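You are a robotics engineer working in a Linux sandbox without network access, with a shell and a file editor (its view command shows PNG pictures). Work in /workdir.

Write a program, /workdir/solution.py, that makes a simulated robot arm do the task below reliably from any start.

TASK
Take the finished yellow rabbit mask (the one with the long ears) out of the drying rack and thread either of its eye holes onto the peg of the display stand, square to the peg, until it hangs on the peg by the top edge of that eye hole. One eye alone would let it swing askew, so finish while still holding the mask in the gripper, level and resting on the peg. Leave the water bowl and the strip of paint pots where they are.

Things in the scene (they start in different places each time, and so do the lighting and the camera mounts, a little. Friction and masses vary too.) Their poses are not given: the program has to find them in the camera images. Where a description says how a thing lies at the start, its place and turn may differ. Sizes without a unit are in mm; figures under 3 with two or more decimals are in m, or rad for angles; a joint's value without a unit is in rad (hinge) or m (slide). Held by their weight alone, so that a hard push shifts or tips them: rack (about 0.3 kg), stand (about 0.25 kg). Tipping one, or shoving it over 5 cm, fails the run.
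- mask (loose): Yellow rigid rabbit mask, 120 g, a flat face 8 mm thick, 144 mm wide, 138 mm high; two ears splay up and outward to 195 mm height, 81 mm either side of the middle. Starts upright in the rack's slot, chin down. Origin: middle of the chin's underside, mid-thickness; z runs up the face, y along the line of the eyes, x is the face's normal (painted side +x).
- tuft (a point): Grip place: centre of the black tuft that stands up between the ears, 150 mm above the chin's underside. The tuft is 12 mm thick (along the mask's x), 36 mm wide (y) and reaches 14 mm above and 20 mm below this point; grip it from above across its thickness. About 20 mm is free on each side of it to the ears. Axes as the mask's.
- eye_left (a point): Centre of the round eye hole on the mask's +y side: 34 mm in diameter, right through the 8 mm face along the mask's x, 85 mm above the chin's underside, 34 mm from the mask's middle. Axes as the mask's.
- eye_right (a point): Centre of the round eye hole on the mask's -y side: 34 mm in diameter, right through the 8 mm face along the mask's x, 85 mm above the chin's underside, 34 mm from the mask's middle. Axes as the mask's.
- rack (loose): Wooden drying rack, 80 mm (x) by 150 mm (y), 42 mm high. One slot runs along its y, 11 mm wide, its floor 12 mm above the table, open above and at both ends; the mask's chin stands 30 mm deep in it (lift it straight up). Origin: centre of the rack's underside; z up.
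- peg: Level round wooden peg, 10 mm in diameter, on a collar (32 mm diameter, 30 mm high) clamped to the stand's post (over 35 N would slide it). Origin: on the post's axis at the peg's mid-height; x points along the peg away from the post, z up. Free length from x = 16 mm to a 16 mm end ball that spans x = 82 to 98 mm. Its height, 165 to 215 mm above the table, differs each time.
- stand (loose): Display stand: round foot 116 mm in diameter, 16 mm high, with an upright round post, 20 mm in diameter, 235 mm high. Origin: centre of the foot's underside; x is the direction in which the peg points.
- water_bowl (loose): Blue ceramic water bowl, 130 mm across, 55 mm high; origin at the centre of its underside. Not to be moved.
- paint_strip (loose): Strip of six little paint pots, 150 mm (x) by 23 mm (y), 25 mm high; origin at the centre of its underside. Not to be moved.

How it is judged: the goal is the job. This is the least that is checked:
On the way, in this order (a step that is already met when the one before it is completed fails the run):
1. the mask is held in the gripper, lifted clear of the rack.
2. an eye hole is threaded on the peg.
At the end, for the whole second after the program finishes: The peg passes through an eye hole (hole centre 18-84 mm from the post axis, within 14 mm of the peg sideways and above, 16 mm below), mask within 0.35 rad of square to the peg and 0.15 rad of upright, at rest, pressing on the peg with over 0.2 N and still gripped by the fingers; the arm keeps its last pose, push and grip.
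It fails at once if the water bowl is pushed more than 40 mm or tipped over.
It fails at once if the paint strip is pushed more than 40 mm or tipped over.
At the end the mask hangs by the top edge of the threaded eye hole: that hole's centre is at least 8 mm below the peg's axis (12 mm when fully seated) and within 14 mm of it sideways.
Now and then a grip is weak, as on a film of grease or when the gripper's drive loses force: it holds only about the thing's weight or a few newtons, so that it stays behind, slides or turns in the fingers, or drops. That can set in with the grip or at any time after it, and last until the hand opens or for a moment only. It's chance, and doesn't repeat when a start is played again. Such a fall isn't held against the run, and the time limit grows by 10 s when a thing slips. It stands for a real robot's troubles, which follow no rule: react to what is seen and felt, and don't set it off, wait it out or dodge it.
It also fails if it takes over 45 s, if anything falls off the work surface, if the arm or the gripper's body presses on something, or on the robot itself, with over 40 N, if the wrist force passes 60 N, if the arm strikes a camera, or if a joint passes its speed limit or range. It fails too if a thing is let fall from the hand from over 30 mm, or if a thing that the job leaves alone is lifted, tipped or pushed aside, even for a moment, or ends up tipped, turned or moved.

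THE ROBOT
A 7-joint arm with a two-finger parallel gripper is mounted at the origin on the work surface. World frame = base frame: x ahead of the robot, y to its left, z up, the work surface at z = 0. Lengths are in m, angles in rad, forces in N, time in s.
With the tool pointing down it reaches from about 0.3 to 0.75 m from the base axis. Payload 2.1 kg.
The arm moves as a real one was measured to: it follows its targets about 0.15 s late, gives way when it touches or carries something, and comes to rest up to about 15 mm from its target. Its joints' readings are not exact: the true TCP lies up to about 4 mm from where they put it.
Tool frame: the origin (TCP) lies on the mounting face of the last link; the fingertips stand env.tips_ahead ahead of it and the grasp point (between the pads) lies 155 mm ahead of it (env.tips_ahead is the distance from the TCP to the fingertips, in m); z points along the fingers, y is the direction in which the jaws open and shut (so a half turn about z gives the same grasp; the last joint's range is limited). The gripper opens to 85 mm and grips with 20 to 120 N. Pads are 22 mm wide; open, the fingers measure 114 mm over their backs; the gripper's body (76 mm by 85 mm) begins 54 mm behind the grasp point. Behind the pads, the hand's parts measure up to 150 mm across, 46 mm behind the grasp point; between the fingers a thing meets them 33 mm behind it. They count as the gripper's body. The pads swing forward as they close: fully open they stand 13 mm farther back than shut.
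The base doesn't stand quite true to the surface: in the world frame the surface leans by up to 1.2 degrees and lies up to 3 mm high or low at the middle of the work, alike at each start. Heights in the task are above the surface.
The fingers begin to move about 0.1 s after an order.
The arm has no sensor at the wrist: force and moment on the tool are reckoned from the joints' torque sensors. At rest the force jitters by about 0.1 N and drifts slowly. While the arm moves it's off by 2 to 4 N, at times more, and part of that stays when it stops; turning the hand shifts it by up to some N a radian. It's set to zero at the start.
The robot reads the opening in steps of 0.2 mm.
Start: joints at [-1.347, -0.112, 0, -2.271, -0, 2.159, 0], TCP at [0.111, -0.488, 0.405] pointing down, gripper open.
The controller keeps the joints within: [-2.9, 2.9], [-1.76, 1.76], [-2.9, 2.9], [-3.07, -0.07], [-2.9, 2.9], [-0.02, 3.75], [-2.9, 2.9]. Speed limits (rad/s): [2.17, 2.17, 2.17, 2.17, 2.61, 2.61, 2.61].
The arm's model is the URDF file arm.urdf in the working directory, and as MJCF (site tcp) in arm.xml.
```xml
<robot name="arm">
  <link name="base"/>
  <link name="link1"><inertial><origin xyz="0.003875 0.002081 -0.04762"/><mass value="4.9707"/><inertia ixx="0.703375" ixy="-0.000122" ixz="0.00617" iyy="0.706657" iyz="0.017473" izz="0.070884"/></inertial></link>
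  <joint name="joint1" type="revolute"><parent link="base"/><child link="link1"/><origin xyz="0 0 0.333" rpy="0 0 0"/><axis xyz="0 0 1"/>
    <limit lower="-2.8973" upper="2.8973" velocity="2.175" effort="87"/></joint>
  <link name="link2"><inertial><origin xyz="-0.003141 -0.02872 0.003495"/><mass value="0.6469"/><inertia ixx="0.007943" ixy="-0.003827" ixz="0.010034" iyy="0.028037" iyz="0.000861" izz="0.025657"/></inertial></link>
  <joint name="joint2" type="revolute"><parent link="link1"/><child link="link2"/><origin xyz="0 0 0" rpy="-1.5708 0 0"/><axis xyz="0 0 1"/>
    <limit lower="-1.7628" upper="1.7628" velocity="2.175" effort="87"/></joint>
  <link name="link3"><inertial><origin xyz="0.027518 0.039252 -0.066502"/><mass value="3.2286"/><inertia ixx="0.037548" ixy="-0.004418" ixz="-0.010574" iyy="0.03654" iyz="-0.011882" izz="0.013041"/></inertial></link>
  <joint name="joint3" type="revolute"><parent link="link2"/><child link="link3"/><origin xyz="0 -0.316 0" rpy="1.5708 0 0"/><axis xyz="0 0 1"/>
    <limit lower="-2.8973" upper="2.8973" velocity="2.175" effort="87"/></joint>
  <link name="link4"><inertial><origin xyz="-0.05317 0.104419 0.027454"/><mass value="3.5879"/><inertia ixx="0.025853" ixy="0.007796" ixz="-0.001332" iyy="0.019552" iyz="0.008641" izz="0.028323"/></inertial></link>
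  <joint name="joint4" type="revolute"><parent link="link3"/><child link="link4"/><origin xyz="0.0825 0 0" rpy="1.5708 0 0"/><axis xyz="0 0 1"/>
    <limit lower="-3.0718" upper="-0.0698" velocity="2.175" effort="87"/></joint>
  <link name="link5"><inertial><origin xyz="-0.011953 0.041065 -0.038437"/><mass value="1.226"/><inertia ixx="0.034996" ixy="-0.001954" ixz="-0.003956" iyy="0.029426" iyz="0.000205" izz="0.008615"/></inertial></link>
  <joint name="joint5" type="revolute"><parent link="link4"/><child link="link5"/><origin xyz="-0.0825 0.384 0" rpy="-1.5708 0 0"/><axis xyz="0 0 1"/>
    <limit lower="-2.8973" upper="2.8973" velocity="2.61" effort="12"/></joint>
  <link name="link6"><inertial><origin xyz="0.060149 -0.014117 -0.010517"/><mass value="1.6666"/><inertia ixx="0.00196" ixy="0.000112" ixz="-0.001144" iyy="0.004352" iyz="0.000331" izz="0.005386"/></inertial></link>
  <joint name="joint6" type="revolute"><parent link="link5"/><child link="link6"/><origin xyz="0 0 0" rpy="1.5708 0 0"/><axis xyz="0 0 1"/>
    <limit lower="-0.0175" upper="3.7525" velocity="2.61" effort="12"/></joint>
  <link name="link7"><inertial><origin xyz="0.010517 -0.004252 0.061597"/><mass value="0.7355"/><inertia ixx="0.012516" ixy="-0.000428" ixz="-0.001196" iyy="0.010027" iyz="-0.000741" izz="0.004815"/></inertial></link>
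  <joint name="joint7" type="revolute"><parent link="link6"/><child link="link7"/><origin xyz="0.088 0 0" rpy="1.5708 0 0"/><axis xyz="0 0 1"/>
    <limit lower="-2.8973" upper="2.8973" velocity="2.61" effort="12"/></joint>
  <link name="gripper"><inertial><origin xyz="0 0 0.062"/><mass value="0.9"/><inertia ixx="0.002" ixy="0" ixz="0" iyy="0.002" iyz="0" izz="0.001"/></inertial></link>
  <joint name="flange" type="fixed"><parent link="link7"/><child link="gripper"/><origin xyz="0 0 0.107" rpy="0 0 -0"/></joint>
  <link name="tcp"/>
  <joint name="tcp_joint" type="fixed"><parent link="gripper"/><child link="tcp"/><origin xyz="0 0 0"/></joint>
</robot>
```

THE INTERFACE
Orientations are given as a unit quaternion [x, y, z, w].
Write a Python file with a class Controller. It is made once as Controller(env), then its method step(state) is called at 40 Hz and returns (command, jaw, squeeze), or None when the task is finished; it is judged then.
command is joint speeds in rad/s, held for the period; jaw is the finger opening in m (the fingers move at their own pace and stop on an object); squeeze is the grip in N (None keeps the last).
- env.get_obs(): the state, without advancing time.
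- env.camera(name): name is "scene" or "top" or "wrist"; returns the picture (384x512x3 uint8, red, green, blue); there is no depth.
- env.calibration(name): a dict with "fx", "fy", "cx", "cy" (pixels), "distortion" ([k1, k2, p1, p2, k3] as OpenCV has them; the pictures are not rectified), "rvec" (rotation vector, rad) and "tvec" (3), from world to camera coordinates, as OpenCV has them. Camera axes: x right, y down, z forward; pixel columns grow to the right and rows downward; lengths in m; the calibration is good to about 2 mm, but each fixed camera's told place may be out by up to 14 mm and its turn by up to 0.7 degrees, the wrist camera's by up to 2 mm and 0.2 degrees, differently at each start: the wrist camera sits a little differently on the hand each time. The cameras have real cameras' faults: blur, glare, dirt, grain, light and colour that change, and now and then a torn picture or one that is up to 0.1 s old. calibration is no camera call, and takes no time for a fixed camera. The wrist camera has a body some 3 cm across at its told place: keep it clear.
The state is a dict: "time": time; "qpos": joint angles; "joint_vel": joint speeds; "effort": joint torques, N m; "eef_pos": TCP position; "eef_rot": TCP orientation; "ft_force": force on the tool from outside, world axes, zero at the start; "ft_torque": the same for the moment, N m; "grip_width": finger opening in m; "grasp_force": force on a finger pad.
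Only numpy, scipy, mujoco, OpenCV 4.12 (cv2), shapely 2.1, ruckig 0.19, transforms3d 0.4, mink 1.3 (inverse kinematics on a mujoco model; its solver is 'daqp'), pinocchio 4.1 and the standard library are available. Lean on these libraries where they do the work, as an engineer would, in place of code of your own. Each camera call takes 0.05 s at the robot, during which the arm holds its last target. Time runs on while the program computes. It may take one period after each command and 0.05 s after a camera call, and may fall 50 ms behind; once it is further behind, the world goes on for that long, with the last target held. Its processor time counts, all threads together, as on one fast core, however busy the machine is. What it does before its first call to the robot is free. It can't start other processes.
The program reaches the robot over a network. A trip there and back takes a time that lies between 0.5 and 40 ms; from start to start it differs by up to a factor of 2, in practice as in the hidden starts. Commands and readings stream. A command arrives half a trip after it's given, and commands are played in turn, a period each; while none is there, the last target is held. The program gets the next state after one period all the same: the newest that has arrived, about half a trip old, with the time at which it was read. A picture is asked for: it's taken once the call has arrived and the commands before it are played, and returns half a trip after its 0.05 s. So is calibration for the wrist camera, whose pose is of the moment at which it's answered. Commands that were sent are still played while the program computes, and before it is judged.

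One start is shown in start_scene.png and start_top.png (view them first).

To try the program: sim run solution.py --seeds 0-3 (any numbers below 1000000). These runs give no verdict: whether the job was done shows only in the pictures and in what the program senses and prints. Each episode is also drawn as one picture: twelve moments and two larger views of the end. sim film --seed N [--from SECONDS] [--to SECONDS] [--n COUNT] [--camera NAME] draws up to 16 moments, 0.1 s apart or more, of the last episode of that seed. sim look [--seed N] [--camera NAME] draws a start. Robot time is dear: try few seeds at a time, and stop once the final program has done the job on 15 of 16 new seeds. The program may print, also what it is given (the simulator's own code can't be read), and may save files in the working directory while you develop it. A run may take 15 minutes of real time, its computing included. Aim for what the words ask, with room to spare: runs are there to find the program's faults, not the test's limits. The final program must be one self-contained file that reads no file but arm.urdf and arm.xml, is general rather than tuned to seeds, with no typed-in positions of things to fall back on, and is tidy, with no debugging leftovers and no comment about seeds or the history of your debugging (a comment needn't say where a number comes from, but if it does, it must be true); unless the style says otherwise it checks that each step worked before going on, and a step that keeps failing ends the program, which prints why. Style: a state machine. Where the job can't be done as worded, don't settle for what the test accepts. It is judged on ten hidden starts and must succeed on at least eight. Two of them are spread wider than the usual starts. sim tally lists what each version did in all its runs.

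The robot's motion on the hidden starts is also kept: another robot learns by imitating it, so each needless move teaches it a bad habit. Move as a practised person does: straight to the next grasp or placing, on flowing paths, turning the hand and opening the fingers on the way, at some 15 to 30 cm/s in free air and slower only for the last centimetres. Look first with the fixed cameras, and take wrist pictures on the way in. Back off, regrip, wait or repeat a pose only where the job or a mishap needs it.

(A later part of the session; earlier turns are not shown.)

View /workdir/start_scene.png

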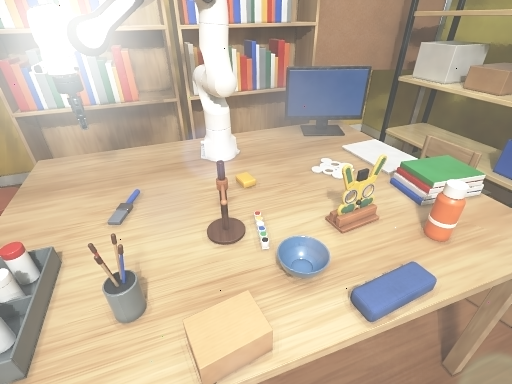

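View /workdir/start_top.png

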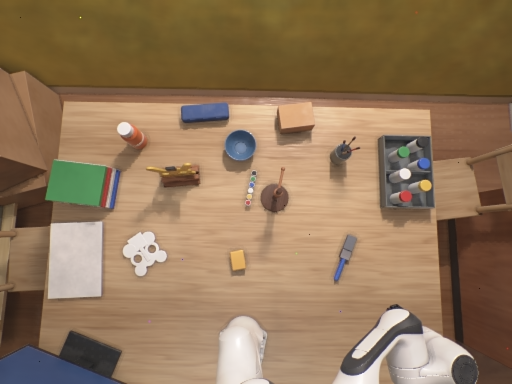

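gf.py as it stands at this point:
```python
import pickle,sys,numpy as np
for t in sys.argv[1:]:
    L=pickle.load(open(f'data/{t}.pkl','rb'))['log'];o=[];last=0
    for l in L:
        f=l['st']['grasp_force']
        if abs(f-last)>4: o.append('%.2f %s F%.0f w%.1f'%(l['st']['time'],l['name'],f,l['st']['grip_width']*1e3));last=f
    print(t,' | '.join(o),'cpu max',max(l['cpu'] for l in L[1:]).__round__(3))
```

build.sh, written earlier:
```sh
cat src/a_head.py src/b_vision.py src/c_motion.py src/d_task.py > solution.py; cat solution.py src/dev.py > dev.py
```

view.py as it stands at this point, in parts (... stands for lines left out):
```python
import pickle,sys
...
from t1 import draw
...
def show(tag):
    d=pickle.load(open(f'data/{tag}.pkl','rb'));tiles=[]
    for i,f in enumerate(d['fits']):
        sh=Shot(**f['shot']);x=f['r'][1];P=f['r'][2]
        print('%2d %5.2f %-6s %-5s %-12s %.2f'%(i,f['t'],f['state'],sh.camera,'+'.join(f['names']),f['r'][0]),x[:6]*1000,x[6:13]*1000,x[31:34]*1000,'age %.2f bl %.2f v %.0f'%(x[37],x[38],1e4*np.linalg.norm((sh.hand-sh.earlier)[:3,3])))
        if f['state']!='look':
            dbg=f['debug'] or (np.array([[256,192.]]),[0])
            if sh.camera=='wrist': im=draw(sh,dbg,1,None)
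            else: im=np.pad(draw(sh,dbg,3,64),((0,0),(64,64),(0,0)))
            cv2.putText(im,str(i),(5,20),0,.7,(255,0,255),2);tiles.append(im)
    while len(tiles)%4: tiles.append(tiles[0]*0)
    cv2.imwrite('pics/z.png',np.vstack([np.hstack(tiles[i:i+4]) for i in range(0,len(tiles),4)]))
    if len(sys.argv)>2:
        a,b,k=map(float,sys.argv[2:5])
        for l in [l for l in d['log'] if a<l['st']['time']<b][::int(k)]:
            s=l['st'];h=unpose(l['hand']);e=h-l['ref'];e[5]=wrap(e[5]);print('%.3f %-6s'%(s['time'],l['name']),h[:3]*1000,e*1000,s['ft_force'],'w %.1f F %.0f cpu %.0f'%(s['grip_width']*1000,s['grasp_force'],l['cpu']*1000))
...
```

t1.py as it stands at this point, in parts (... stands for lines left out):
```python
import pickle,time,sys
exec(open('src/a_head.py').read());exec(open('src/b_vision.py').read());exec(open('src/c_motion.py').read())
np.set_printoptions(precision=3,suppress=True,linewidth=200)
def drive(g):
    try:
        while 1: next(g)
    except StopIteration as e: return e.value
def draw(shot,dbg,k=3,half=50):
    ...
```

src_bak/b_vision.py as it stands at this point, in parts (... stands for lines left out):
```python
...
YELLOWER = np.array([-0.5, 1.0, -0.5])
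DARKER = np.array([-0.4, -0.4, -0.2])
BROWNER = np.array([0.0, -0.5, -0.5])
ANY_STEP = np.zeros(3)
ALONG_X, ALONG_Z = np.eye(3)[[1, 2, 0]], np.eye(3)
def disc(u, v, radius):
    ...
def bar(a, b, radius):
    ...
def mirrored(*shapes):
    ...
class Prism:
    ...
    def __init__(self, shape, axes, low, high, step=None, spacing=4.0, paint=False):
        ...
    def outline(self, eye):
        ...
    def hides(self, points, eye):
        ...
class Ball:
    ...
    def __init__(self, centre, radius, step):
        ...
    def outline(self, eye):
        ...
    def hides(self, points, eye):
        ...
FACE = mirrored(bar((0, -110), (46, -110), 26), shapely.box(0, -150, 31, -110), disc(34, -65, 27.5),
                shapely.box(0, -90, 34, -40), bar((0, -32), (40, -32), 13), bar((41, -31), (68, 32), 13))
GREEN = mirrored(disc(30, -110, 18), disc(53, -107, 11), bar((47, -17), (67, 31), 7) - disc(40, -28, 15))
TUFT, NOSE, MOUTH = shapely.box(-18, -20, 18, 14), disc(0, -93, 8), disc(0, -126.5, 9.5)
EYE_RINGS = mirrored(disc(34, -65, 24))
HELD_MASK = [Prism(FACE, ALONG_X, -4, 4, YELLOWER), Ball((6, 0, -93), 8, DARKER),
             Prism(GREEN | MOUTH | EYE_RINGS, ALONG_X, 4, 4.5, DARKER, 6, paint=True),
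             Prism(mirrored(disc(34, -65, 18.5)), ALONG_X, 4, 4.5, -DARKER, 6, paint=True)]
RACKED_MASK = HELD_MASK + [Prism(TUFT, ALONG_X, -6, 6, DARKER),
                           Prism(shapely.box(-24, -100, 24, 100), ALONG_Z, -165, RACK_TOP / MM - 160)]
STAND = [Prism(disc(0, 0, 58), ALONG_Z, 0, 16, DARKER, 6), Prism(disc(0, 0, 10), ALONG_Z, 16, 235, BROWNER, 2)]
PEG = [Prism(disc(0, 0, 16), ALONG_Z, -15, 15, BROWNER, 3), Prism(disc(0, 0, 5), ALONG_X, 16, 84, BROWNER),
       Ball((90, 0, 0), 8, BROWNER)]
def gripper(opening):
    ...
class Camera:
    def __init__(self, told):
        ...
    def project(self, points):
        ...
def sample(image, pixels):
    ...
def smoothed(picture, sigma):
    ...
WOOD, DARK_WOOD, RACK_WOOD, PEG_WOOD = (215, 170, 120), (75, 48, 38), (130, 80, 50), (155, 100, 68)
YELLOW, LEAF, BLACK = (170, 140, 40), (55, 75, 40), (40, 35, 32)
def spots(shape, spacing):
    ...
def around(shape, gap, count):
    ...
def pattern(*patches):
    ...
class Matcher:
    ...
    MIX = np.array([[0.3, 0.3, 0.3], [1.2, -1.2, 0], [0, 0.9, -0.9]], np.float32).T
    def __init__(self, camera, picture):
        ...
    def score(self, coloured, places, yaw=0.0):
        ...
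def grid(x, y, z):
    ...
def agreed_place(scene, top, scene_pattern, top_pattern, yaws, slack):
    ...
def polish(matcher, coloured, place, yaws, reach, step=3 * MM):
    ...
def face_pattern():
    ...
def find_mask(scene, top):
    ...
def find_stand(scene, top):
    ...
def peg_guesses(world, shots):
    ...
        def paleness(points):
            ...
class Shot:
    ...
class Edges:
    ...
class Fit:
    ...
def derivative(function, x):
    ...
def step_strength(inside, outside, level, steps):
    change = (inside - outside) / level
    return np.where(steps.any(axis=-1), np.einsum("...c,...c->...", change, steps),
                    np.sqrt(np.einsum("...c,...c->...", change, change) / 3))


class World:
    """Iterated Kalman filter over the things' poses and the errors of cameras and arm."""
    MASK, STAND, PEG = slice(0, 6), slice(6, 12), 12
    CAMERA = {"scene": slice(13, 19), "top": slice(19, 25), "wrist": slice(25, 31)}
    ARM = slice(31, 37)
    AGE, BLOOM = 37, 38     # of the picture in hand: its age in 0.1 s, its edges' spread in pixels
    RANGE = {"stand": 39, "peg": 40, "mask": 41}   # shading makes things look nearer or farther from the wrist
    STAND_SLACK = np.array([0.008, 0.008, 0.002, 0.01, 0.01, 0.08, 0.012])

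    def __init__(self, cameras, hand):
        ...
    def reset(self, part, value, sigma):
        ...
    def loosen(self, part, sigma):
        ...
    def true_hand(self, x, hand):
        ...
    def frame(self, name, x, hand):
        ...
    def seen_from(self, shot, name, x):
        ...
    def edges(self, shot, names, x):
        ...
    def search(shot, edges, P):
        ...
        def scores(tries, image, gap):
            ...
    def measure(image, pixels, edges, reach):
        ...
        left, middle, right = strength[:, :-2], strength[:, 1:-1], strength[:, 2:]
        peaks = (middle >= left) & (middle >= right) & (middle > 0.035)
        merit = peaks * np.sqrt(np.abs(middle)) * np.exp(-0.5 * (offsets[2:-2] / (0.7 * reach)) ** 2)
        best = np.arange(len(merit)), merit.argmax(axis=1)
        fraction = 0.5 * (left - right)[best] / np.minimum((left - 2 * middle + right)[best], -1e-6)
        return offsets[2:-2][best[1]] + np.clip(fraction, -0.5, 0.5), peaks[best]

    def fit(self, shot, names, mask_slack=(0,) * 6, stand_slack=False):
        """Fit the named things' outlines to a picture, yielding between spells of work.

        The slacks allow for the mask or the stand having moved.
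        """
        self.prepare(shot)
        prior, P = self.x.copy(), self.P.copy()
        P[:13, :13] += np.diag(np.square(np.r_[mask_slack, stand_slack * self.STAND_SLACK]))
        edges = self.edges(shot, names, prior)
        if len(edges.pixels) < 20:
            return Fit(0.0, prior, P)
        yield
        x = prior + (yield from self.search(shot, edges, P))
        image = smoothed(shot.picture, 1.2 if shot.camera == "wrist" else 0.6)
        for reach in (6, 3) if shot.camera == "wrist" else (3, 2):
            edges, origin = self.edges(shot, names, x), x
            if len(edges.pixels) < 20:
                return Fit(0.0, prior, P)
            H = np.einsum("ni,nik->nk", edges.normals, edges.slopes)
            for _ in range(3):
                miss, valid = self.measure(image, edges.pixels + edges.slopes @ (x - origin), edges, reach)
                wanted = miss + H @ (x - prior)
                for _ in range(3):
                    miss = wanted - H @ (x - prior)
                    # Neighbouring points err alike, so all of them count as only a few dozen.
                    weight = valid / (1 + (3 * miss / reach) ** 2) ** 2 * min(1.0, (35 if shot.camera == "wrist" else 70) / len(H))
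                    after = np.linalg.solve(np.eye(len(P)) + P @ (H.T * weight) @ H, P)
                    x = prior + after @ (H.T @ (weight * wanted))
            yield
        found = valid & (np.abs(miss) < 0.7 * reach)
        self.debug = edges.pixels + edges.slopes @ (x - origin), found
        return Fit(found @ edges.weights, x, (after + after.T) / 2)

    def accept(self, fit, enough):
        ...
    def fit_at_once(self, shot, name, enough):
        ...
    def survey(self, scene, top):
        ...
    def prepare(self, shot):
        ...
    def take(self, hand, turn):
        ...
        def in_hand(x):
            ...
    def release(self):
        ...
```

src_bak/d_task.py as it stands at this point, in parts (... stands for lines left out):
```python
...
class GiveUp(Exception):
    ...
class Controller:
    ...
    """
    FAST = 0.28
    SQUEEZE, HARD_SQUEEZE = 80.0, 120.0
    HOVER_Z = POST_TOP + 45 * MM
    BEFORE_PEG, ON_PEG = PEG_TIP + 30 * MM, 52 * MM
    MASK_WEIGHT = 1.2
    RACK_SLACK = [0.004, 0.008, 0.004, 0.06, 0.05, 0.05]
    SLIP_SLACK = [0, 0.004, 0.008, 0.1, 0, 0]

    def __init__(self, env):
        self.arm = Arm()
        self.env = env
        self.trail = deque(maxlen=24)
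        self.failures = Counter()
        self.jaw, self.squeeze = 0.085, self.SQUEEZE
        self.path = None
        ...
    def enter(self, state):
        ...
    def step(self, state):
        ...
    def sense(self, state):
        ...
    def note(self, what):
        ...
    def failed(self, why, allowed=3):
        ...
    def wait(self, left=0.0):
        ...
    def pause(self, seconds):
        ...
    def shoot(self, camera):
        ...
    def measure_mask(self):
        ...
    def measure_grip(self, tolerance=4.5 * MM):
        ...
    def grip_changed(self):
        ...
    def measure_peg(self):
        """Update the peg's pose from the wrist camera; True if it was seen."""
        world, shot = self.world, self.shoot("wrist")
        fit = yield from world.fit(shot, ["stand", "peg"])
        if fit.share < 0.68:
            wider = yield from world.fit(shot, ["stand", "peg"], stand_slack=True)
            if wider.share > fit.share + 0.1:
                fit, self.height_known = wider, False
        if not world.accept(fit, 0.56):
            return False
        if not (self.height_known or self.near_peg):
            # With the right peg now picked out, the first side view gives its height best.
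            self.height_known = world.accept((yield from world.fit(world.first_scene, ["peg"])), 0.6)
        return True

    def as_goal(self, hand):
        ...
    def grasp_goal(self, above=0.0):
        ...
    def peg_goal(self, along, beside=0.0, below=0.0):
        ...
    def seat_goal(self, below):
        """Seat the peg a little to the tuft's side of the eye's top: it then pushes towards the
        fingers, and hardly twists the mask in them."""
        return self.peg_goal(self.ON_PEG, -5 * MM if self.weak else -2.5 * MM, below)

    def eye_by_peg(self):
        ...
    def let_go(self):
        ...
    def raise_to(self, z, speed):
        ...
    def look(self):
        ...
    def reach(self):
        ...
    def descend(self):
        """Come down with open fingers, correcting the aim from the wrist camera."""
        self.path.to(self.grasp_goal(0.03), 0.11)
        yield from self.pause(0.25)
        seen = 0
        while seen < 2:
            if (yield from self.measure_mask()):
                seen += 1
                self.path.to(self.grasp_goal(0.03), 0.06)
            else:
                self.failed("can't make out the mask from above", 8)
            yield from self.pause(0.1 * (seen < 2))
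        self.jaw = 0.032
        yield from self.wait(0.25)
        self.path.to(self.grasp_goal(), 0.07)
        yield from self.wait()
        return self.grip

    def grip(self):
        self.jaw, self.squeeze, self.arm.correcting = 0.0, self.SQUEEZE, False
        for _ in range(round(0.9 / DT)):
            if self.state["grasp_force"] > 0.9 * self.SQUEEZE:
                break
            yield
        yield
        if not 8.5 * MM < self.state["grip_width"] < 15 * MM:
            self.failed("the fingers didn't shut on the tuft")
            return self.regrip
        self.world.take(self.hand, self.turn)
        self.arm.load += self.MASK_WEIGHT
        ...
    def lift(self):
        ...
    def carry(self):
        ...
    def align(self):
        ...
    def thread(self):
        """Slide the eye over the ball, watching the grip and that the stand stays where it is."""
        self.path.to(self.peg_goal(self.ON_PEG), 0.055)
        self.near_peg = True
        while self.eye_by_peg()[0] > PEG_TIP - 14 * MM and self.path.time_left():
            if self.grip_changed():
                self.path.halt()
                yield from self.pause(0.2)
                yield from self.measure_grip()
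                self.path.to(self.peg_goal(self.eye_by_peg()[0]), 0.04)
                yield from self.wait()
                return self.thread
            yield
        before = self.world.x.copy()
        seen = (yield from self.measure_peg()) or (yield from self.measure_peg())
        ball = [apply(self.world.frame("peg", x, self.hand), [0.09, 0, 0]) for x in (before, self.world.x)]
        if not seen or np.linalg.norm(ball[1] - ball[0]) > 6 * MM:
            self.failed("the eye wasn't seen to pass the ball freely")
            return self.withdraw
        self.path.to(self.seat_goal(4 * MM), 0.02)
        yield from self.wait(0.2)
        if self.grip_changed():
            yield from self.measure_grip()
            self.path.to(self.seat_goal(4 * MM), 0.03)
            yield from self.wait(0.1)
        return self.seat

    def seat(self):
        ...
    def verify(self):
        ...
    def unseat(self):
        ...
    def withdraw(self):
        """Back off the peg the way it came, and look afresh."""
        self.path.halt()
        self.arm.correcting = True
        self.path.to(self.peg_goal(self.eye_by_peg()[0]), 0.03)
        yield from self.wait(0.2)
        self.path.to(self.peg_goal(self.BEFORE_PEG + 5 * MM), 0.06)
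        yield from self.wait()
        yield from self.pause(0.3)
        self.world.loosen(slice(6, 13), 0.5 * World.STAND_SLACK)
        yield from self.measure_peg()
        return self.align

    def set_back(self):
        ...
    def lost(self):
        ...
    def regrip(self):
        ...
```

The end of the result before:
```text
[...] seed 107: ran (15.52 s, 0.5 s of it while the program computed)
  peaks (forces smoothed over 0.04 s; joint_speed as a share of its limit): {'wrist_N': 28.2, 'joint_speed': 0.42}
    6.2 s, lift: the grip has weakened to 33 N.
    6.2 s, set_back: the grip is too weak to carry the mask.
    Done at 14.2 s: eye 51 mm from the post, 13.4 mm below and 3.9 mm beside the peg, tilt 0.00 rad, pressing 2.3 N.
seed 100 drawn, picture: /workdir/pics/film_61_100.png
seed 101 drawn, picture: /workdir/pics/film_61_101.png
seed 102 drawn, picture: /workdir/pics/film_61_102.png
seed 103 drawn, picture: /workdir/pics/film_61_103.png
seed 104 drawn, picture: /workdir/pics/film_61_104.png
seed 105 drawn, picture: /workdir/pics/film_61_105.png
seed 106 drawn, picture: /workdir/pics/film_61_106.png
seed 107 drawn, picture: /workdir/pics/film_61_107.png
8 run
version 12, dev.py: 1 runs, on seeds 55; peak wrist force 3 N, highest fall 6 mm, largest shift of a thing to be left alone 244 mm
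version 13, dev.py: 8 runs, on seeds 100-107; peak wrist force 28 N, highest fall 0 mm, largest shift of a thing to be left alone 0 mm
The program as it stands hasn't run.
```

```bash
cd /workdir; export OMP_NUM_THREADS=1; python gf.py r103 r107; python - <<'E'
import pickle,numpy as np
np.set_printoptions(precision=1,suppress=True,linewidth=220)
for tag,a,b in(('r107',4.9,8.6),('r103',8.4,11)):
  d=pickle.load(open(f'data/{tag}.pkl','rb'))
  for l in d['log'][::2]:
    s=l['st']
    if a<s['time']<b: print('%.2f'%s['time'],l['name'],l['ref'][:3]*1e3,(l['hand'][:3,3]-l['ref'][:3])*1e3,s['ft_force'],'%.0f %.1f'%(s['grasp_force'],s['grip_width']*1e3),l['x'][:6]*1e3)
E
```

View /workdir/pics/film_61_103.png

```text
r103 4.12 grip F78 w11.0 | 5.12 carry F70 w11.2 | 5.15 carry F57 w11.3 | 5.17 carry F53 w11.3 cpu max 0.023
r107 5.92 grip F80 w11.2 | 6.19 set_back F33 w11.7 | 6.22 set_back F17 w11.9 | 6.27 set_back F12 w11.9 | 6.39 set_back F8 w11.9 | 6.47 set_back F39 w10.6 | 6.49 set_back F122 w8.1 | 7.22 set_back F106 w8.8 | 7.24 set_back F13 w11.9 | 7.27 set_back F0 w15.4 | 7.72 grip F80 w11.2 cpu max 0.021
4.94 descend [638.9 168.5 194.6] [-0.9  0.5 17.4] [-1.   5.4  0.2] 0 78.4 [ 639.   168.3  159.1   -3.6   -2.2 -163.2]
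4.99 descend [638.9 168.5 190.5] [-0.6  0.6 15.3] [0.1 6.1 0.4] 0 71.7 [ 639.   168.3  159.1   -3.6   -2.2 -163.2]
5.04 descend [638.9 168.5 187.2] [ 0.1  0.8 12.1] [ 0.4  6.3 -0.1] 0 64.6 [ 639.   168.3  159.1   -3.6   -2.2 -163.2]
5.09 descend [638.9 168.5 183.9] [0.5 0.9 9. ] [ 0.2  5.8 -0.3] 0 57.3 [ 639.   168.3  159.1   -3.6   -2.2 -163.2]
5.14 descend [638.9 168.5 180.5] [0.5 0.9 7.1] [ 0.4  6.  -0.5] 0 49.9 [ 639.   168.3  159.1   -3.6   -2.2 -163.2]
5.19 descend [638.9 168.5 177. ] [0.5 0.9 6.6] [ 1.2  6.2 -0.1] 0 42.1 [ 639.   168.3  159.1   -3.6   -2.2 -163.2]
5.24 descend [638.9 168.5 173.5] [0.6 0.9 7.2] [0.8 6.3 0.9] 0 34.3 [ 639.   168.3  159.1   -3.6   -2.2 -163.2]
5.29 descend [638.9 168.5 170. ] [0.5 0.9 8. ] [0.5 5.7 1.2] 0 32.0 [ 639.   168.3  159.1   -3.6   -2.2 -163.2]
5.34 descend [638.9 168.5 166.5] [0.4 0.9 8.7] [0.1 5.4 0.8] 0 32.0 [ 639.   168.3  159.1   -3.6   -2.2 -163.2]
5.39 descend [638.9 168.5 163.1] [0.3 0.9 8.9] [0.2 5.7 0.5] 0 32.0 [ 639.   168.3  159.1   -3.6   -2.2 -163.2]
5.44 descend [638.9 168.5 160.2] [0.1 0.8 8.3] [0.1 5.3 0.2] 0 32.0 [ 639.   168.3  159.1   -3.6   -2.2 -163.2]
5.49 descend [638.9 168.5 158.6] [-0.1  0.8  6.4] [-0.4  5.5  0.5] 0 32.0 [ 639.   168.3  159.1   -3.6   -2.2 -163.2]
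5.54 descend [638.9 168.5 158. ] [-0.2  0.7  3.4] [-0.   5.  -0.3] 0 32.0 [ 639.   168.3  159.1   -3.6   -2.2 -163.2]
5.59 descend [638.9 168.5 157.9] [-0.2  0.7  0.1] [ 0.8  5.1 -0.9] 0 32.0 [ 639.   168.3  159.1   -3.6   -2.2 -163.2]
5.64 grip [638.9 168.5 157.9] [-0.2  0.7 -2.2] [ 1.   4.6 -1.5] 0 32.0 [ 639.   168.3  159.1   -3.6   -2.2 -163.2]
5.69 grip [638.9 168.5 157.9] [-0.1  0.7 -3. ] [ 1.4  4.3 -0.8] 0 32.0 [ 639.   168.3  159.1   -3.6   -2.2 -163.2]
5.74 grip [638.9 168.5 157.9] [-0.1  0.7 -2.8] [1.4 4.2 0.2] 0 32.0 [ 639.   168.3  159.1   -3.6   -2.2 -163.2]
5.79 grip [638.9 168.5 157.9] [-0.1  0.7 -2.8] [ 1.5  4.5 -0.1] 0 28.5 [ 639.   168.3  159.1   -3.6   -2.2 -163.2]
5.84 grip [638.9 168.5 157.9] [-0.1  0.7 -2.8] [ 1.5  4.4 -0.4] 0 21.2 [ 639.   168.3  159.1   -3.6   -2.2 -163.2]
5.89 grip [638.9 168.5 157.9] [-0.1  0.7 -2.8] [ 1.7  4.4 -0.3] 0 13.6 [ 639.   168.3  159.1   -3.6   -2.2 -163.2]
5.94 lift [638.9 168.5 158. ] [ 0.2  0.8 -2.3] [ 2.4  4.2 -0.2] 78 11.2 [   0.     0.8    2.3    4.5    0.  3141.6]
5.99 lift [638.9 168.5 158.3] [ 0.2  0.8 -2.7] [ 1.2  4.4 -1.5] 78 11.2 [   0.     0.8    2.3    4.5    0.  3141.6]
6.04 lift [638.9 168.5 159.6] [ 0.2  0.8 -3.9] [ 1.8  4.7 -0.5] 78 11.2 [   0.     0.8    2.3    4.5    0.  3141.6]
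6.09 lift [638.9 168.5 162.4] [ 0.2  0.8 -6.8] [ 1.6  4.7 -1.3] 78 11.2 [   0.     0.8    2.3    4.5    0.  3141.6]
6.14 lift [638.9 168.5 167. ] [  0.2   0.8 -11.2] [ 1.4  4.8 -1.2] 78 11.2 [   0.     0.8    2.3    4.5    0.  3141.6]
6.19 set_back [638.9 168.5 172.7] [  0.5   0.9 -16.2] [ 1.1  4.2 -2.3] 33 11.7 [   0.     0.8    2.3    4.5    0.  3141.6]
6.24 set_back [638.9 168.5 177.5] [  1.1   1.1 -18.8] [ 0.8  3.7 -2.2] 14 11.9 [   0.     0.8    2.3    4.5    0.  3141.6]
6.29 set_back [638.9 168.5 179.5] [  1.3   1.1 -16.3] [-0.7  3.2 -2.7] 12 11.9 [   0.     0.8    2.3    4.5    0.  3141.6]
6.34 set_back [638.9 168.5 179.6] [ 1.4  1.1 -9.9] [-1.   3.9 -1.5] 11 11.9 [   0.     0.8    2.3    4.5    0.  3141.6]
6.39 set_back [638.9 168.5 179.5] [ 1.4  1.1 -2.4] [-1.4  4.2 -0. ] 8 11.9 [   0.     0.8    2.3    4.5    0.  3141.6]
6.44 set_back [638.9 168.5 178.8] [1.2 1.1 3.9] [-0.4  4.5  1.5] 6 11.9 [   0.     0.8    2.3    4.5    0.  3141.6]
6.49 set_back [638.9 168.5 176.9] [1.  1.1 7.6] [-0.7  4.5 -0.4] 122 8.1 [   0.     0.8    2.3    4.5    0.  3141.6]
6.54 set_back [638.9 168.5 174.2] [0.9 1.  9.9] [-0.1  4.6 -2.1] 122 8.1 [   0.     0.8    2.3    4.5    0.  3141.6]
6.59 set_back [638.9 168.5 171.2] [ 0.2  0.9 11.7] [-1.6  3.8  5.9] 123 8.1 [   0.     0.8    2.3    4.5    0.  3141.6]
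6.64 set_back [638.9 168.5 168.2] [ 0.2  0.5 14.4] [0.4 3.9 6.3] 123 8.1 [   0.     0.8    2.3    4.5    0.  3141.6]
6.69 set_back [638.9 168.5 165.2] [ 0.5  0.1 17.2] [-0.7  3.6  9.8] 123 8.1 [   0.     0.8    2.3    4.5    0.  3141.6]
6.74 set_back [638.9 168.5 162.2] [ 1.  -0.2 20. ] [-1.5  3.2 13.2] 124 8.1 [   0.     0.8    2.3    4.5    0.  3141.6]
6.79 set_back [638.9 168.5 159.8] [ 1.4 -0.5 22.3] [-1.9  3.2 16.1] 124 8.1 [   0.     0.8    2.3    4.5    0.  3141.6]
6.84 set_back [638.9 168.5 158.4] [ 1.6 -0.7 23.6] [-2.3  2.6 19.7] 125 8.1 [   0.     0.8    2.3    4.5    0.  3141.6]
6.89 set_back [638.9 168.5 158. ] [ 1.8 -0.7 23.8] [-2.6  2.2 22.7] 125 8.1 [   0.     0.8    2.3    4.5    0.  3141.6]
6.94 set_back [638.9 168.5 157.9] [ 2.  -0.8 23.8] [-2.6  2.  24.3] 125 8.1 [   0.     0.8    2.3    4.5    0.  3141.6]
6.99 set_back [638.9 168.5 157.9] [ 2.1 -0.8 23.8] [-2.5  2.  24.2] 125 8.1 [   0.     0.8    2.3    4.5    0.  3141.6]
7.04 set_back [638.9 168.5 157.9] [ 2.  -0.8 23.8] [-2.6  2.  24.4] 125 8.1 [   0.     0.8    2.3    4.5    0.  3141.6]
7.09 set_back [638.9 168.5 157.9] [ 2.  -0.8 23.7] [-2.5  1.9 25.4] 125 8.1 [ 639.   168.3  159.1   -3.6   -2.2 -163.2]
7.14 set_back [638.9 168.5 157.9] [ 1.9 -0.8 23.7] [-2.6  1.7 26.7] 125 8.1 [ 639.   168.3  159.1   -3.6   -2.2 -163.2]
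7.19 set_back [638.9 168.5 157.9] [ 1.9 -0.8 23.6] [-2.6  1.6 27.9] 126 8.1 [ 639.   168.3  159.1   -3.6   -2.2 -163.2]
7.24 set_back [638.9 168.5 157.9] [ 1.6 -0.9 23.2] [-0.2  3.2 18. ] 13 11.9 [ 639.   168.3  159.1   -3.6   -2.2 -163.2]
7.29 set_back [638.9 168.5 157.9] [-0.6 -1.2 17.7] [1.  5.5 3.8] 0 19.1 [ 639.   168.3  159.1   -3.6   -2.2 -163.2]
7.34 set_back [638.9 168.5 157.9] [-3.7 -1.5  7. ] [-0.7  4.7  0.7] 0 26.5 [ 639.   168.3  159.1   -3.6   -2.2 -163.2]
7.39 set_back [638.9 168.5 157.9] [-5.7 -1.5 -4. ] [-1.2  5.1 -1.4] 0 31.7 [ 639.   168.3  159.1   -3.6   -2.2 -163.2]
7.44 grip [638.9 168.5 157.9] [ -6.1  -1.4 -12.4] [-0.7  4.7 -2.6] 0 32.0 [ 639.   168.3  159.1   -3.6   -2.2 -163.2]
7.49 grip [638.9 168.5 157.9] [ -5.4  -1.1 -17.4] [ 0.3  3.8 -2.4] 0 32.0 [ 639.   168.3  159.1   -3.6   -2.2 -163.2]
7.54 grip [638.9 168.5 157.9] [ -4.7  -1.  -18.9] [ 0.5  3.5 -2.5] 0 32.0 [ 639.   168.3  159.1   -3.6   -2.2 -163.2]
7.59 grip [638.9 168.5 157.9] [ -3.5  -0.7 -17.7] [-0.1  3.1 -1.6] 0 28.5 [ 639.   168.3  159.1   -3.6   -2.2 -163.2]
7.64 grip [638.9 168.5 157.9] [ -1.8  -0.2 -15.5] [ 0.2  3.8 -0.5] 0 21.2 [ 639.   168.3  159.1   -3.6   -2.2 -163.2]
7.69 grip [638.9 168.5 157.9] [ -0.5   0.1 -13.6] [ 0.6  4.1 -0.6] 0 13.6 [ 639.   168.3  159.1   -3.6   -2.2 -163.2]
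7.74 lift [638.9 168.5 158. ] [ -0.2   0.2 -12.6] [ 0.3  4.2 -0.9] 79 11.2 [   0.     0.2   12.6    4.8    0.  3141.6]
7.79 lift [638.9 168.5 158.3] [ -0.1   0.3 -12.7] [ 0.6  4.3 -1.1] 79 11.2 [   0.     0.2   12.6    4.8    0.  3141.6]
7.84 lift [638.9 168.5 159.6] [ -0.1   0.3 -14. ] [ 0.9  4.6 -1.4] 79 11.2 [   0.     0.2   12.6    4.8    0.  3141.6]
7.89 lift [638.9 168.5 162.4] [ -0.1   0.3 -16.8] [ 0.8  4.3 -1.3] 79 11.2 [   0.     0.2   12.6    4.8    0.  3141.6]
7.94 lift [638.9 168.5 167. ] [  0.    0.3 -21. ] [ 0.9  4.4 -2. ] 79 11.2 [   0.     0.2   12.6    4.8    0.  3141.6]
7.99 lift [638.9 168.5 172.8] [  0.3   0.4 -25.3] [ 1.1  4.5 -2.1] 79 11.2 [   0.     0.2   12.6    4.8    0.  3141.6]
8.04 lift [638.9 168.5 179.2] [  0.6   0.4 -28.3] [ 0.5  3.5 -2.8] 79 11.2 [   0.     0.2   12.6    4.8    0.  3141.6]
8.09 lift [638.9 168.5 185.7] [  0.9   0.5 -28.8] [ 0.5  3.9 -2.8] 79 11.2 [   0.     0.2   12.6    4.8    0.  3141.6]
8.14 lift [638.9 168.5 192.2] [  1.2   0.6 -27.1] [ 0.7  3.8 -1.9] 79 11.2 [   0.     0.2   12.6    4.8    0.  3141.6]
8.19 lift [638.9 168.5 198.7] [  1.3   0.6 -24.2] [-0.6  3.5 -0.4] 79 11.2 [   0.     0.2   12.6    4.8    0.  3141.6]
8.34 lift [638.9 168.5 205.2] [ 0.8  0.5 -4.7] [-0.3  4.5 -0.2] 79 11.2 [   0.     0.2   12.6    4.8    0.  3141.6]
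8.39 lift [638.9 168.5 211.7] [ 0.4  0.4 -5. ] [-0.   3.9  1.4] 79 11.2 [   0.     0.2   12.6    4.8    0.  3141.6]
8.44 lift [638.9 168.5 217.7] [-0.1  0.3 -7.3] [0.3 3.9 1.5] 79 11.2 [   0.     0.2   12.6    4.8    0.  3141.6]
8.49 lift [638.9 168.5 222.6] [ -0.6   0.1 -10.5] [-0.2  3.6 -0.4] 79 11.2 [   0.     0.2   12.6    4.8    0.  3141.6]
8.54 carry [638.9 168.5 225.9] [ -0.8   0.1 -12.2] [ 0.4  3.9 -1.7] 79 11.2 [   0.    -0.2   12.3    4.4   -0.1 3142.9]
8.59 carry [638.8 168.1 227.4] [ -0.4   0.5 -11.4] [-0.3  4.2 -1.7] 79 11.2 [   0.    -0.2   12.3    4.4   -0.1 3142.9]
8.41 thread [661.4 154.5 275.7] [8.9 0.7 0.2] [-0.4 -0.9 -2.4] 51 11.3 [-0.  -0.4  2.   5.1 -1.1  1.9]
8.46 thread [658.6 154.2 275.7] [7.6 0.7 0.8] [-0.8 -1.5 -1.9] 51 11.3 [-0.  -0.4  2.   5.1 -1.1  1.9]
8.51 thread [655.9 153.8 275.7] [7.1 0.9 1.3] [-0.5 -1.6 -1.6] 51 11.3 [-0.  -0.4  2.   5.1 -1.1  1.9]
8.56 thread [653.2 153.5 275.6] [7.2 0.9 1.6] [-0.  -1.7 -2. ] 51 11.3 [-0.  -0.4  2.   5.1 -1.1  1.9]
8.61 thread [650.4 153.2 275.6] [7.4 0.8 1.6] [-0.5 -1.7 -1.8] 51 11.3 [-0.  -0.4  2.   5.1 -1.1  1.9]
8.66 thread [647.7 152.8 275.6] [7.5 0.7 1.3] [-0.5 -1.5 -2.5] 51 11.3 [-0.  -0.4  2.   5.1 -1.1  1.9]
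8.71 thread [645.  152.5 275.6] [7.5 0.5 1. ] [-0.9 -0.9 -2.3] 51 11.3 [-0.  -0.4  2.   5.1 -1.1  1.9]
8.84 thread [642.3 152.2 275.6] [ 2.8 -0.3  0.1] [ 0.1 -0.3 -2.4] 51 11.3 [-0.  -0.4  2.   5.1 -1.1  1.9]
8.89 thread [639.5 151.8 275.6] [ 2.9 -0.3  0.1] [-0.1 -1.  -2.4] 51 11.3 [-0.  -0.4  2.   5.1 -1.1  1.9]
8.94 thread [636.8 151.5 275.6] [ 3.5 -0.2  0.2] [-0.  -1.5 -2. ] 51 11.3 [-0.  -0.4  2.   5.1 -1.1  1.9]
8.99 thread [634.1 151.2 275.6] [4.5 0.  0.5] [ 0.  -1.6 -1.4] 51 11.3 [-0.  -0.4  2.   5.1 -1.1  1.9]
9.04 thread [631.3 150.8 275.5] [5.5 0.2 0.5] [ 0.2 -1.  -1.4] 51 11.3 [-0.  -0.4  2.   5.3 -1.2  1.9]
9.09 thread [628.6 150.6 275.2] [6.3 0.2 0.7] [ 0.4 -1.1 -1.2] 51 11.3 [-0.  -0.4  2.   5.3 -1.2  1.9]
9.14 thread [625.7 150.6 274.4] [7.  0.1 1.3] [-0.1 -0.7 -1.3] 51 11.3 [-0.  -0.4  2.   5.3 -1.2  1.9]
9.19 thread [622.9 150.6 273.5] [ 7.5 -0.2  1.9] [ 0.7 -0.9 -1.8] 51 11.3 [-0.  -0.4  2.   5.3 -1.2  1.9]
9.24 thread [620.5 150.7 272.5] [ 7.3 -0.4  2.4] [ 1.  -1.1 -1.2] 51 11.3 [-0.  -0.4  2.   5.3 -1.2  1.9]
9.29 thread [619.1 150.9 271.6] [ 6.  -0.5  2.5] [ 0.4 -1.  -1.4] 51 11.3 [-0.  -0.4  2.   5.3 -1.2  1.9]
9.34 thread [618.6 151.2 270.7] [ 3.5 -0.6  2.3] [-0.5 -0.  -2.4] 51 11.3 [-0.  -0.4  2.   5.3 -1.2  1.9]
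9.39 thread [618.5 151.6 269.8] [ 1.  -0.6  2. ] [-1.3  0.2 -2.6] 51 11.3 [-0.  -0.4  2.   5.3 -1.2  1.9]
9.44 seat [618.3 151.9 268.8] [-0.7 -0.5  2. ] [-1.8  0.2 -2.8] 51 11.3 [-0.  -0.4  2.   5.3 -1.2  1.9]
9.49 seat [618.2 152.3 267.6] [-1.1 -0.5  2.4] [-1.1  0.6 -2.5] 51 11.3 [-0.  -0.4  2.   5.3 -1.2  1.9]
9.54 seat [618.1 152.5 266.3] [-1.  -0.5  3.1] [-0.9  0.8 -3. ] 51 11.3 [-0.  -0.4  2.   5.3 -1.2  1.9]
9.59 seat [618.1 152.6 265.5] [-1.  -0.4  3.3] [-0.9  0.9 -3.1] 51 11.3 [-0.  -0.4  2.   5.3 -1.2  1.9]
9.64 seat [618.1 152.6 264.9] [-1.1 -0.4  3.2] [-1.1  0.8 -2.5] 51 11.3 [-0.  -0.4  2.   5.3 -1.2  1.9]
9.69 seat [618.1 152.6 264.3] [-1.3 -0.3  2.6] [-1.1  0.6 -2.3] 51 11.3 [-0.  -0.4  2.   5.3 -1.2  1.9]
9.74 seat [618.1 152.6 263.7] [-1.6 -0.3  2.2] [-1.2  0.4 -2.1] 51 11.3 [-0.  -0.4  2.   5.3 -1.2  1.9]
9.79 seat [618.1 152.6 263.1] [-1.7 -0.4  2.2] [-1.2  0.1 -1.8] 51 11.3 [-0.  -0.4  2.   5.3 -1.2  1.9]
9.84 seat [618.1 152.6 262.5] [-1.7 -0.4  2.4] [-1.2 -0.  -1.7] 51 11.3 [-0.  -0.4  2.   5.3 -1.2  1.9]
9.89 seat [618.1 152.6 261.9] [-1.7 -0.4  2.6] [-1.5 -0.1 -1.8] 51 11.3 [-0.  -0.4  2.   5.3 -1.2  1.9]
9.94 seat [618.1 152.6 261.3] [-1.7 -0.4  2.8] [-1.6 -0.7 -0.4] 51 11.3 [-0.  -0.4  2.   5.3 -1.2  1.9]
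9.99 verify [618.1 152.6 260.7] [-1.6 -0.3  3.4] [-1.7 -0.5 -0.3] 51 11.3 [-0.  -0.4  2.   5.3 -1.2  1.9]
10.04 verify [618.1 152.6 260.5] [-1.6 -0.3  3.6] [-1.8 -0.8  0. ] 51 11.3 [-0.  -0.4  2.   5.3 -1.2  1.9]
10.09 verify [618.1 152.6 260.5] [-1.6 -0.3  3.5] [-1.8 -1.   0.5] 51 11.3 [-0.  -0.4  2.   5.3 -1.2  1.9]
10.14 verify [618.1 152.6 260.5] [-1.5 -0.3  3.5] [-1.7 -1.   0.7] 51 11.3 [-0.  -0.4  2.   5.3 -1.2  1.9]
10.19 verify [618.1 152.6 260.5] [-1.4 -0.3  3.4] [-2.1 -0.9  0.2] 51 11.3 [-0.  -0.4  2.   5.3 -1.2  1.9]
10.24 verify [618.1 152.6 260.5] [-1.4 -0.3  3.4] [-1.5 -0.9  0.2] 51 11.3 [-0.  -0.4  2.   5.3 -1.2  1.9]
10.38 verify [618.1 152.6 260.5] [-1.4 -0.3  3.4] [-1.6 -0.7  0.3] 51 11.3 [-0.  -0.4  2.   5.3 -1.2  1.9]
10.43 verify [618.1 152.6 260.5] [-1.4 -0.3  3.4] [-1.8 -0.7  0.2] 51 11.3 [-0.  -0.4  2.   5.3 -1.2  1.9]
10.48 verify [618.1 152.6 260.5] [-1.4 -0.3  3.4] [-1.8 -0.9  0.2] 51 11.3 [-0.  -0.1  2.  12.7 -1.8  2.6]
10.53 verify [618.1 152.6 260.5] [-1.4 -0.3  3.4] [-1.8 -0.8  0.2] 51 11.3 [-0.  -0.1  2.  12.7 -1.8  2.6]
10.58 verify [618.1 152.6 260.5] [-1.4 -0.3  3.4] [-1.9 -0.6  0.1] 51 11.3 [-0.  -0.1  2.  12.7 -1.8  2.6]
```

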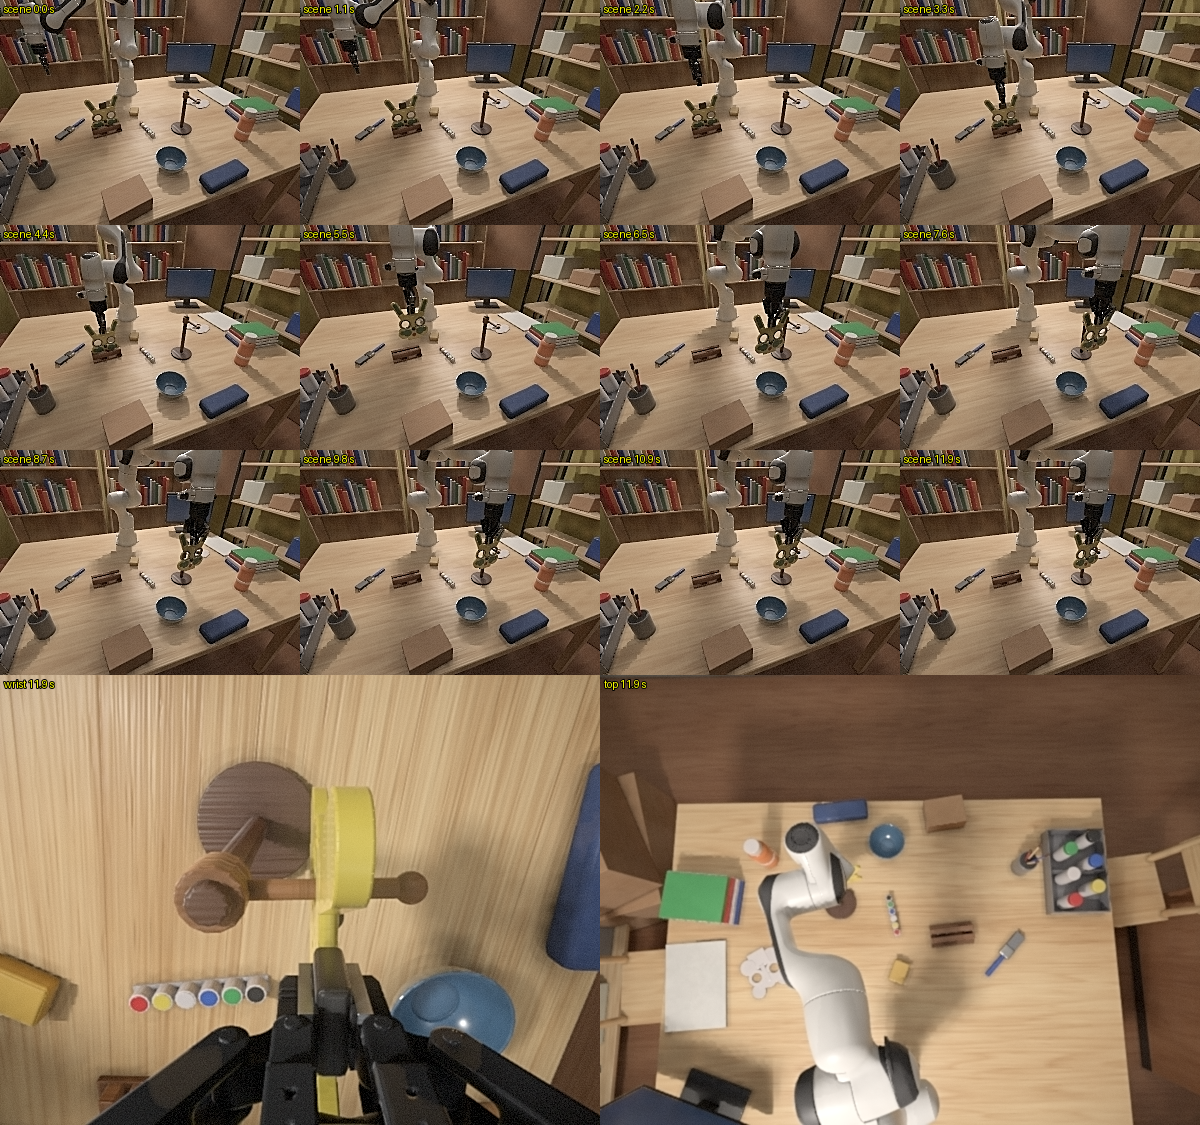

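```bash
cd /workdir; export OMP_NUM_THREADS=1; cat > seatview.py <<'E'
import pickle,sys
exec(open('solution.py').read())
T=[]
for tag in sys.argv[1:]:
    d=pickle.load(open(f'data/{tag}.pkl','rb'));f=d['fits'][-1];x=f['r'][1]
    c=Camera.__new__(Camera);vars(c).update(d['cams']['scene'])
    p=apply(inverse(c.pose@pose(*x[13:19]))@pose(*x[6:12]),[[.052,0,x[12]-.01]])
    u,v=c.project(p)[0][0].astype(int)
    im=np.pad(f['shot']['picture'],((40,40),(40,40),(0,0)))[v+10:v+70,u+10:u+70]
    im=cv2.resize(((im/255.)**.7*255).astype('u1'),None,fx=7,fy=7,interpolation=cv2.INTER_CUBIC);cv2.putText(im,tag,(5,25),0,.8,(0,255,255),2);T.append(im)
while len(T)%4:T.append(T[0]*0)
cv2.imwrite('pics/z.png',np.vstack([np.hstack(T[i:i+4]) for i in range(0,len(T),4)])[...,::-1])
E
python seatview.py r10{0..7}; python view.py r103 2>&1 | tail -14; python seatview.py r10{0..7}
```

View /workdir/pics/z.png

```text
 8  0.19 look   top   peg          0.97 [ 453.6 -222.8  162.     0.     0.   120. ] [558.8 186.4  -2.4   1.7   3.8 156.3 203.1] [0. 0. 0.] age 0.05 bl -0.03 v 0
 9  0.19 look   scene peg          0.95 [ 453.6 -222.8  162.     0.     0.   120. ] [560.3 185.   -2.1   2.9  -0.9 140.9 211.6] [0. 0. 0.] age 0.05 bl -0.47 v 0
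10  0.19 look   scene mask         0.86 [ 448.  -213.   162.6    1.5   -2.   125. ] [560.2 184.9  -2.9  -1.2  -1.4 103.1 213.5] [0. 0. 0.] age 0.05 bl -0.14 v 0
11  2.55 descend wrist mask         0.77 [ 444.5 -219.7  161.3    4.     4.3   84.2] [558.6 180.1  -2.9  -2.2  -1.2 104.3 213.6] [0.3 0.9 0.5] age -0.02 bl -0.15 v 94
12  2.84 descend wrist mask         0.81 [ 444.8 -219.4  161.1    2.4    4.6   85.7] [558.9 180.2  -3.1  -2.3  -1.2 104.2 213.6] [0.3 0.9 0.6] age 0.02 bl -0.22 v 73
13  4.83 lift   scene mask         0.83 [-0.   0.8  2.4  9.1 -0.2  0.3] [559.2 180.1  -3.   -2.4  -1.3 104.4 213.6] [0.2 1.  0.5] age 0.04 bl -0.16 v 168
14  4.92 lift   scene mask         0.83 [-0.   0.1  2.1  5.4 -0.2  0.4] [559.1 179.5  -3.1  -2.5  -1.3 104.5 213.6] [0.2 1.1 0.5] age 0.03 bl -0.17 v 168
15  7.43 carry  wrist stand+peg    0.78 [ 0.  -0.1  1.5  4.4 -0.7  0.2] [563.1 178.2  -2.2  -2.4  -1.6 124.  214.5] [-0.8  1.4  0.4] age -0.02 bl -0.07 v 99
16  7.53 carry  scene peg          0.94 [ 0.  -0.1  1.6  4.6 -0.8  0.2] [562.9 178.5  -2.1  -1.8  -2.2 123.3 213.3] [-0.7  1.5  0.3] age 0.05 bl -0.53 v 0
17  7.75 align  scene mask         0.76 [ 0.   0.3  0.8  4.7 -1.1  1.7] [562.9 178.5  -2.2  -1.8  -2.2 123.4 213.3] [-0.7  1.5  0.3] age 0.04 bl -0.18 v 45
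18  7.93 align  wrist stand+peg    0.84 [-0.  -0.4  2.   5.1 -1.1  1.9] [563.9 177.9  -1.3  -1.4  -4.  122.1 213.3] [-0.4  1.9 -0.3] age -0.10 bl -0.11 v 48
19  8.92 thread wrist stand+peg    0.64 [-0.  -0.6  2.1  5.3 -1.2  1.9] [564.  177.8  -1.2  -1.1  -4.2 122.4 213.3] [-0.4  2.  -0.3] age 0.04 bl 0.01 v 56
20  9.04 thread wrist stand+peg    0.76 [-0.  -0.4  2.   5.3 -1.2  1.9] [564.1 177.7  -1.3   3.4  -7.9 112.2 208.6] [-0.4  1.9 -0.3] age 0.05 bl 0.08 v 56
21 10.46 verify scene mask         0.81 [-0.  -0.1  2.  12.7 -1.8  2.6] [564.1 177.7  -1.3   3.4  -8.  112.3 208.5] [-0.4  1.9 -0.3] age 0.05 bl -0.17 v 0
```

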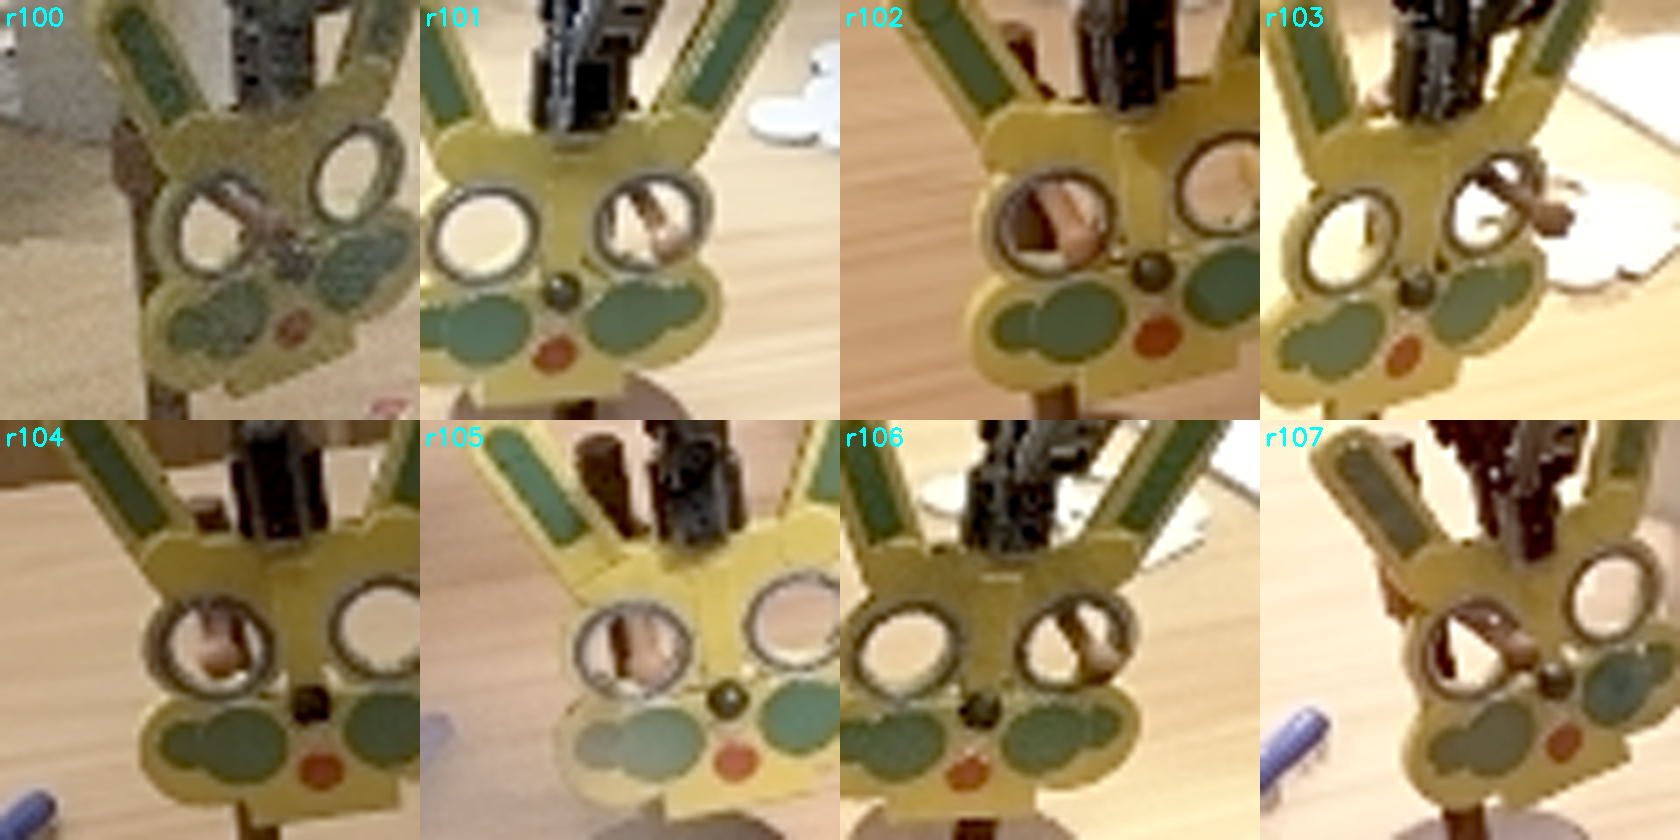

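```bash
cd /workdir; export OMP_NUM_THREADS=1; python - <<'E'
def sub(fn,pairs):
    s=open(fn).read()
    for a,b in pairs:
        assert s.count(a)==1,(fn,a,s.count(a))
        s=s.replace(a,b)
    open(fn,'w').write(s)
sub('src/b_vision.py',[
("    STAND_SLACK = np.array([0.008, 0.008, 0.002, 0.01, 0.01, 0.08, 0.012])\n",""),
("stand_slack=False):","stand_slack=(0,) * 7):"),
("stand_slack * self.STAND_SLACK","stand_slack"),
])
sub('src/d_task.py',[
("    SLIP_SLACK = [0, 0.004, 0.008, 0.1, 0, 0]\n","    SLIP_SLACK = [0, 0.004, 0.008, 0.1, 0, 0]\n    STAND_SLACK, HEIGHT_SLACK = [0.008, 0.008, 0.002, 0.01, 0.01, 0.08], 0.012\n"),
("""            wider = yield from world.fit(shot, ["stand", "peg"], stand_slack=True)
""","""            slack = np.r_[self.STAND_SLACK, 0.0 if self.near_peg else self.HEIGHT_SLACK]
            wider = yield from world.fit(shot, ["stand", "peg"], stand_slack=slack)
"""),
("0.5 * World.STAND_SLACK","0.5 * np.r_[self.STAND_SLACK, self.HEIGHT_SLACK]"),
("-5 * MM if self.weak else -2.5 * MM","-4 * MM if self.weak else -2 * MM"),
("""        yield from self.wait()
        self.path.to(self.grip_pose, 0.06)
        yield from self.wait()
        yield from self.pause(0.1)
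        self.let_go()
        self.jaw = 0.032
        yield from self.pause(0.35)
        return self.grip
""","""        yield from self.wait()
        # It may have slid down in the fingers, and then meets the slot's floor early.
        floor_force = self.state["ft_force"][2] + 5.0
        self.path.to(self.grip_pose, 0.04)
        while self.path.time_left() and self.state["ft_force"][2] < floor_force:
            yield
        self.path.halt()
        self.let_go()
        self.jaw = 0.032
        yield from self.pause(0.2)
        self.path.to(self.grip_pose, 0.05)
        yield from self.wait()
        yield from self.pause(0.15)
        return self.grip
"""),
])
E
sh build.sh; cat src/inj.py; grep -n "STAND_SLACK\|stand_slack" replay.py view.py
```

```text

_D=Controller
class Controller(_D):
    n=0;t0=None
    def step(s,st):
        st=dict(st);jaw=sq=None
        trig={'A':'lift','B':'lift','C':'carry','D':'thread','E':'carry'}[MODE]
        if s.name==trig and s.t0 is None: s.t0=st['time']
        dt=-1 if s.t0 is None else st['time']-s.t0
        if MODE=='A' and 0<=dt<.72: jaw=.016;st['grasp_force']=79.;st['grip_width']=.011
        if MODE=='B' and .15<=dt and s.world.held and not s.failures: st['grasp_force']=30.
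        if MODE=='C' and dt>=0: sq=20.
        if MODE=='D' and .1<=dt and s.n<2: jaw=.02;s.n+=1
        if MODE=='E' and .5<=dt and s.n<2: jaw=.02;s.n+=1
        r=super().step(st)
        return r and (r[0],r[1] if jaw is None else jaw,r[2] if sq is None else sq)
```

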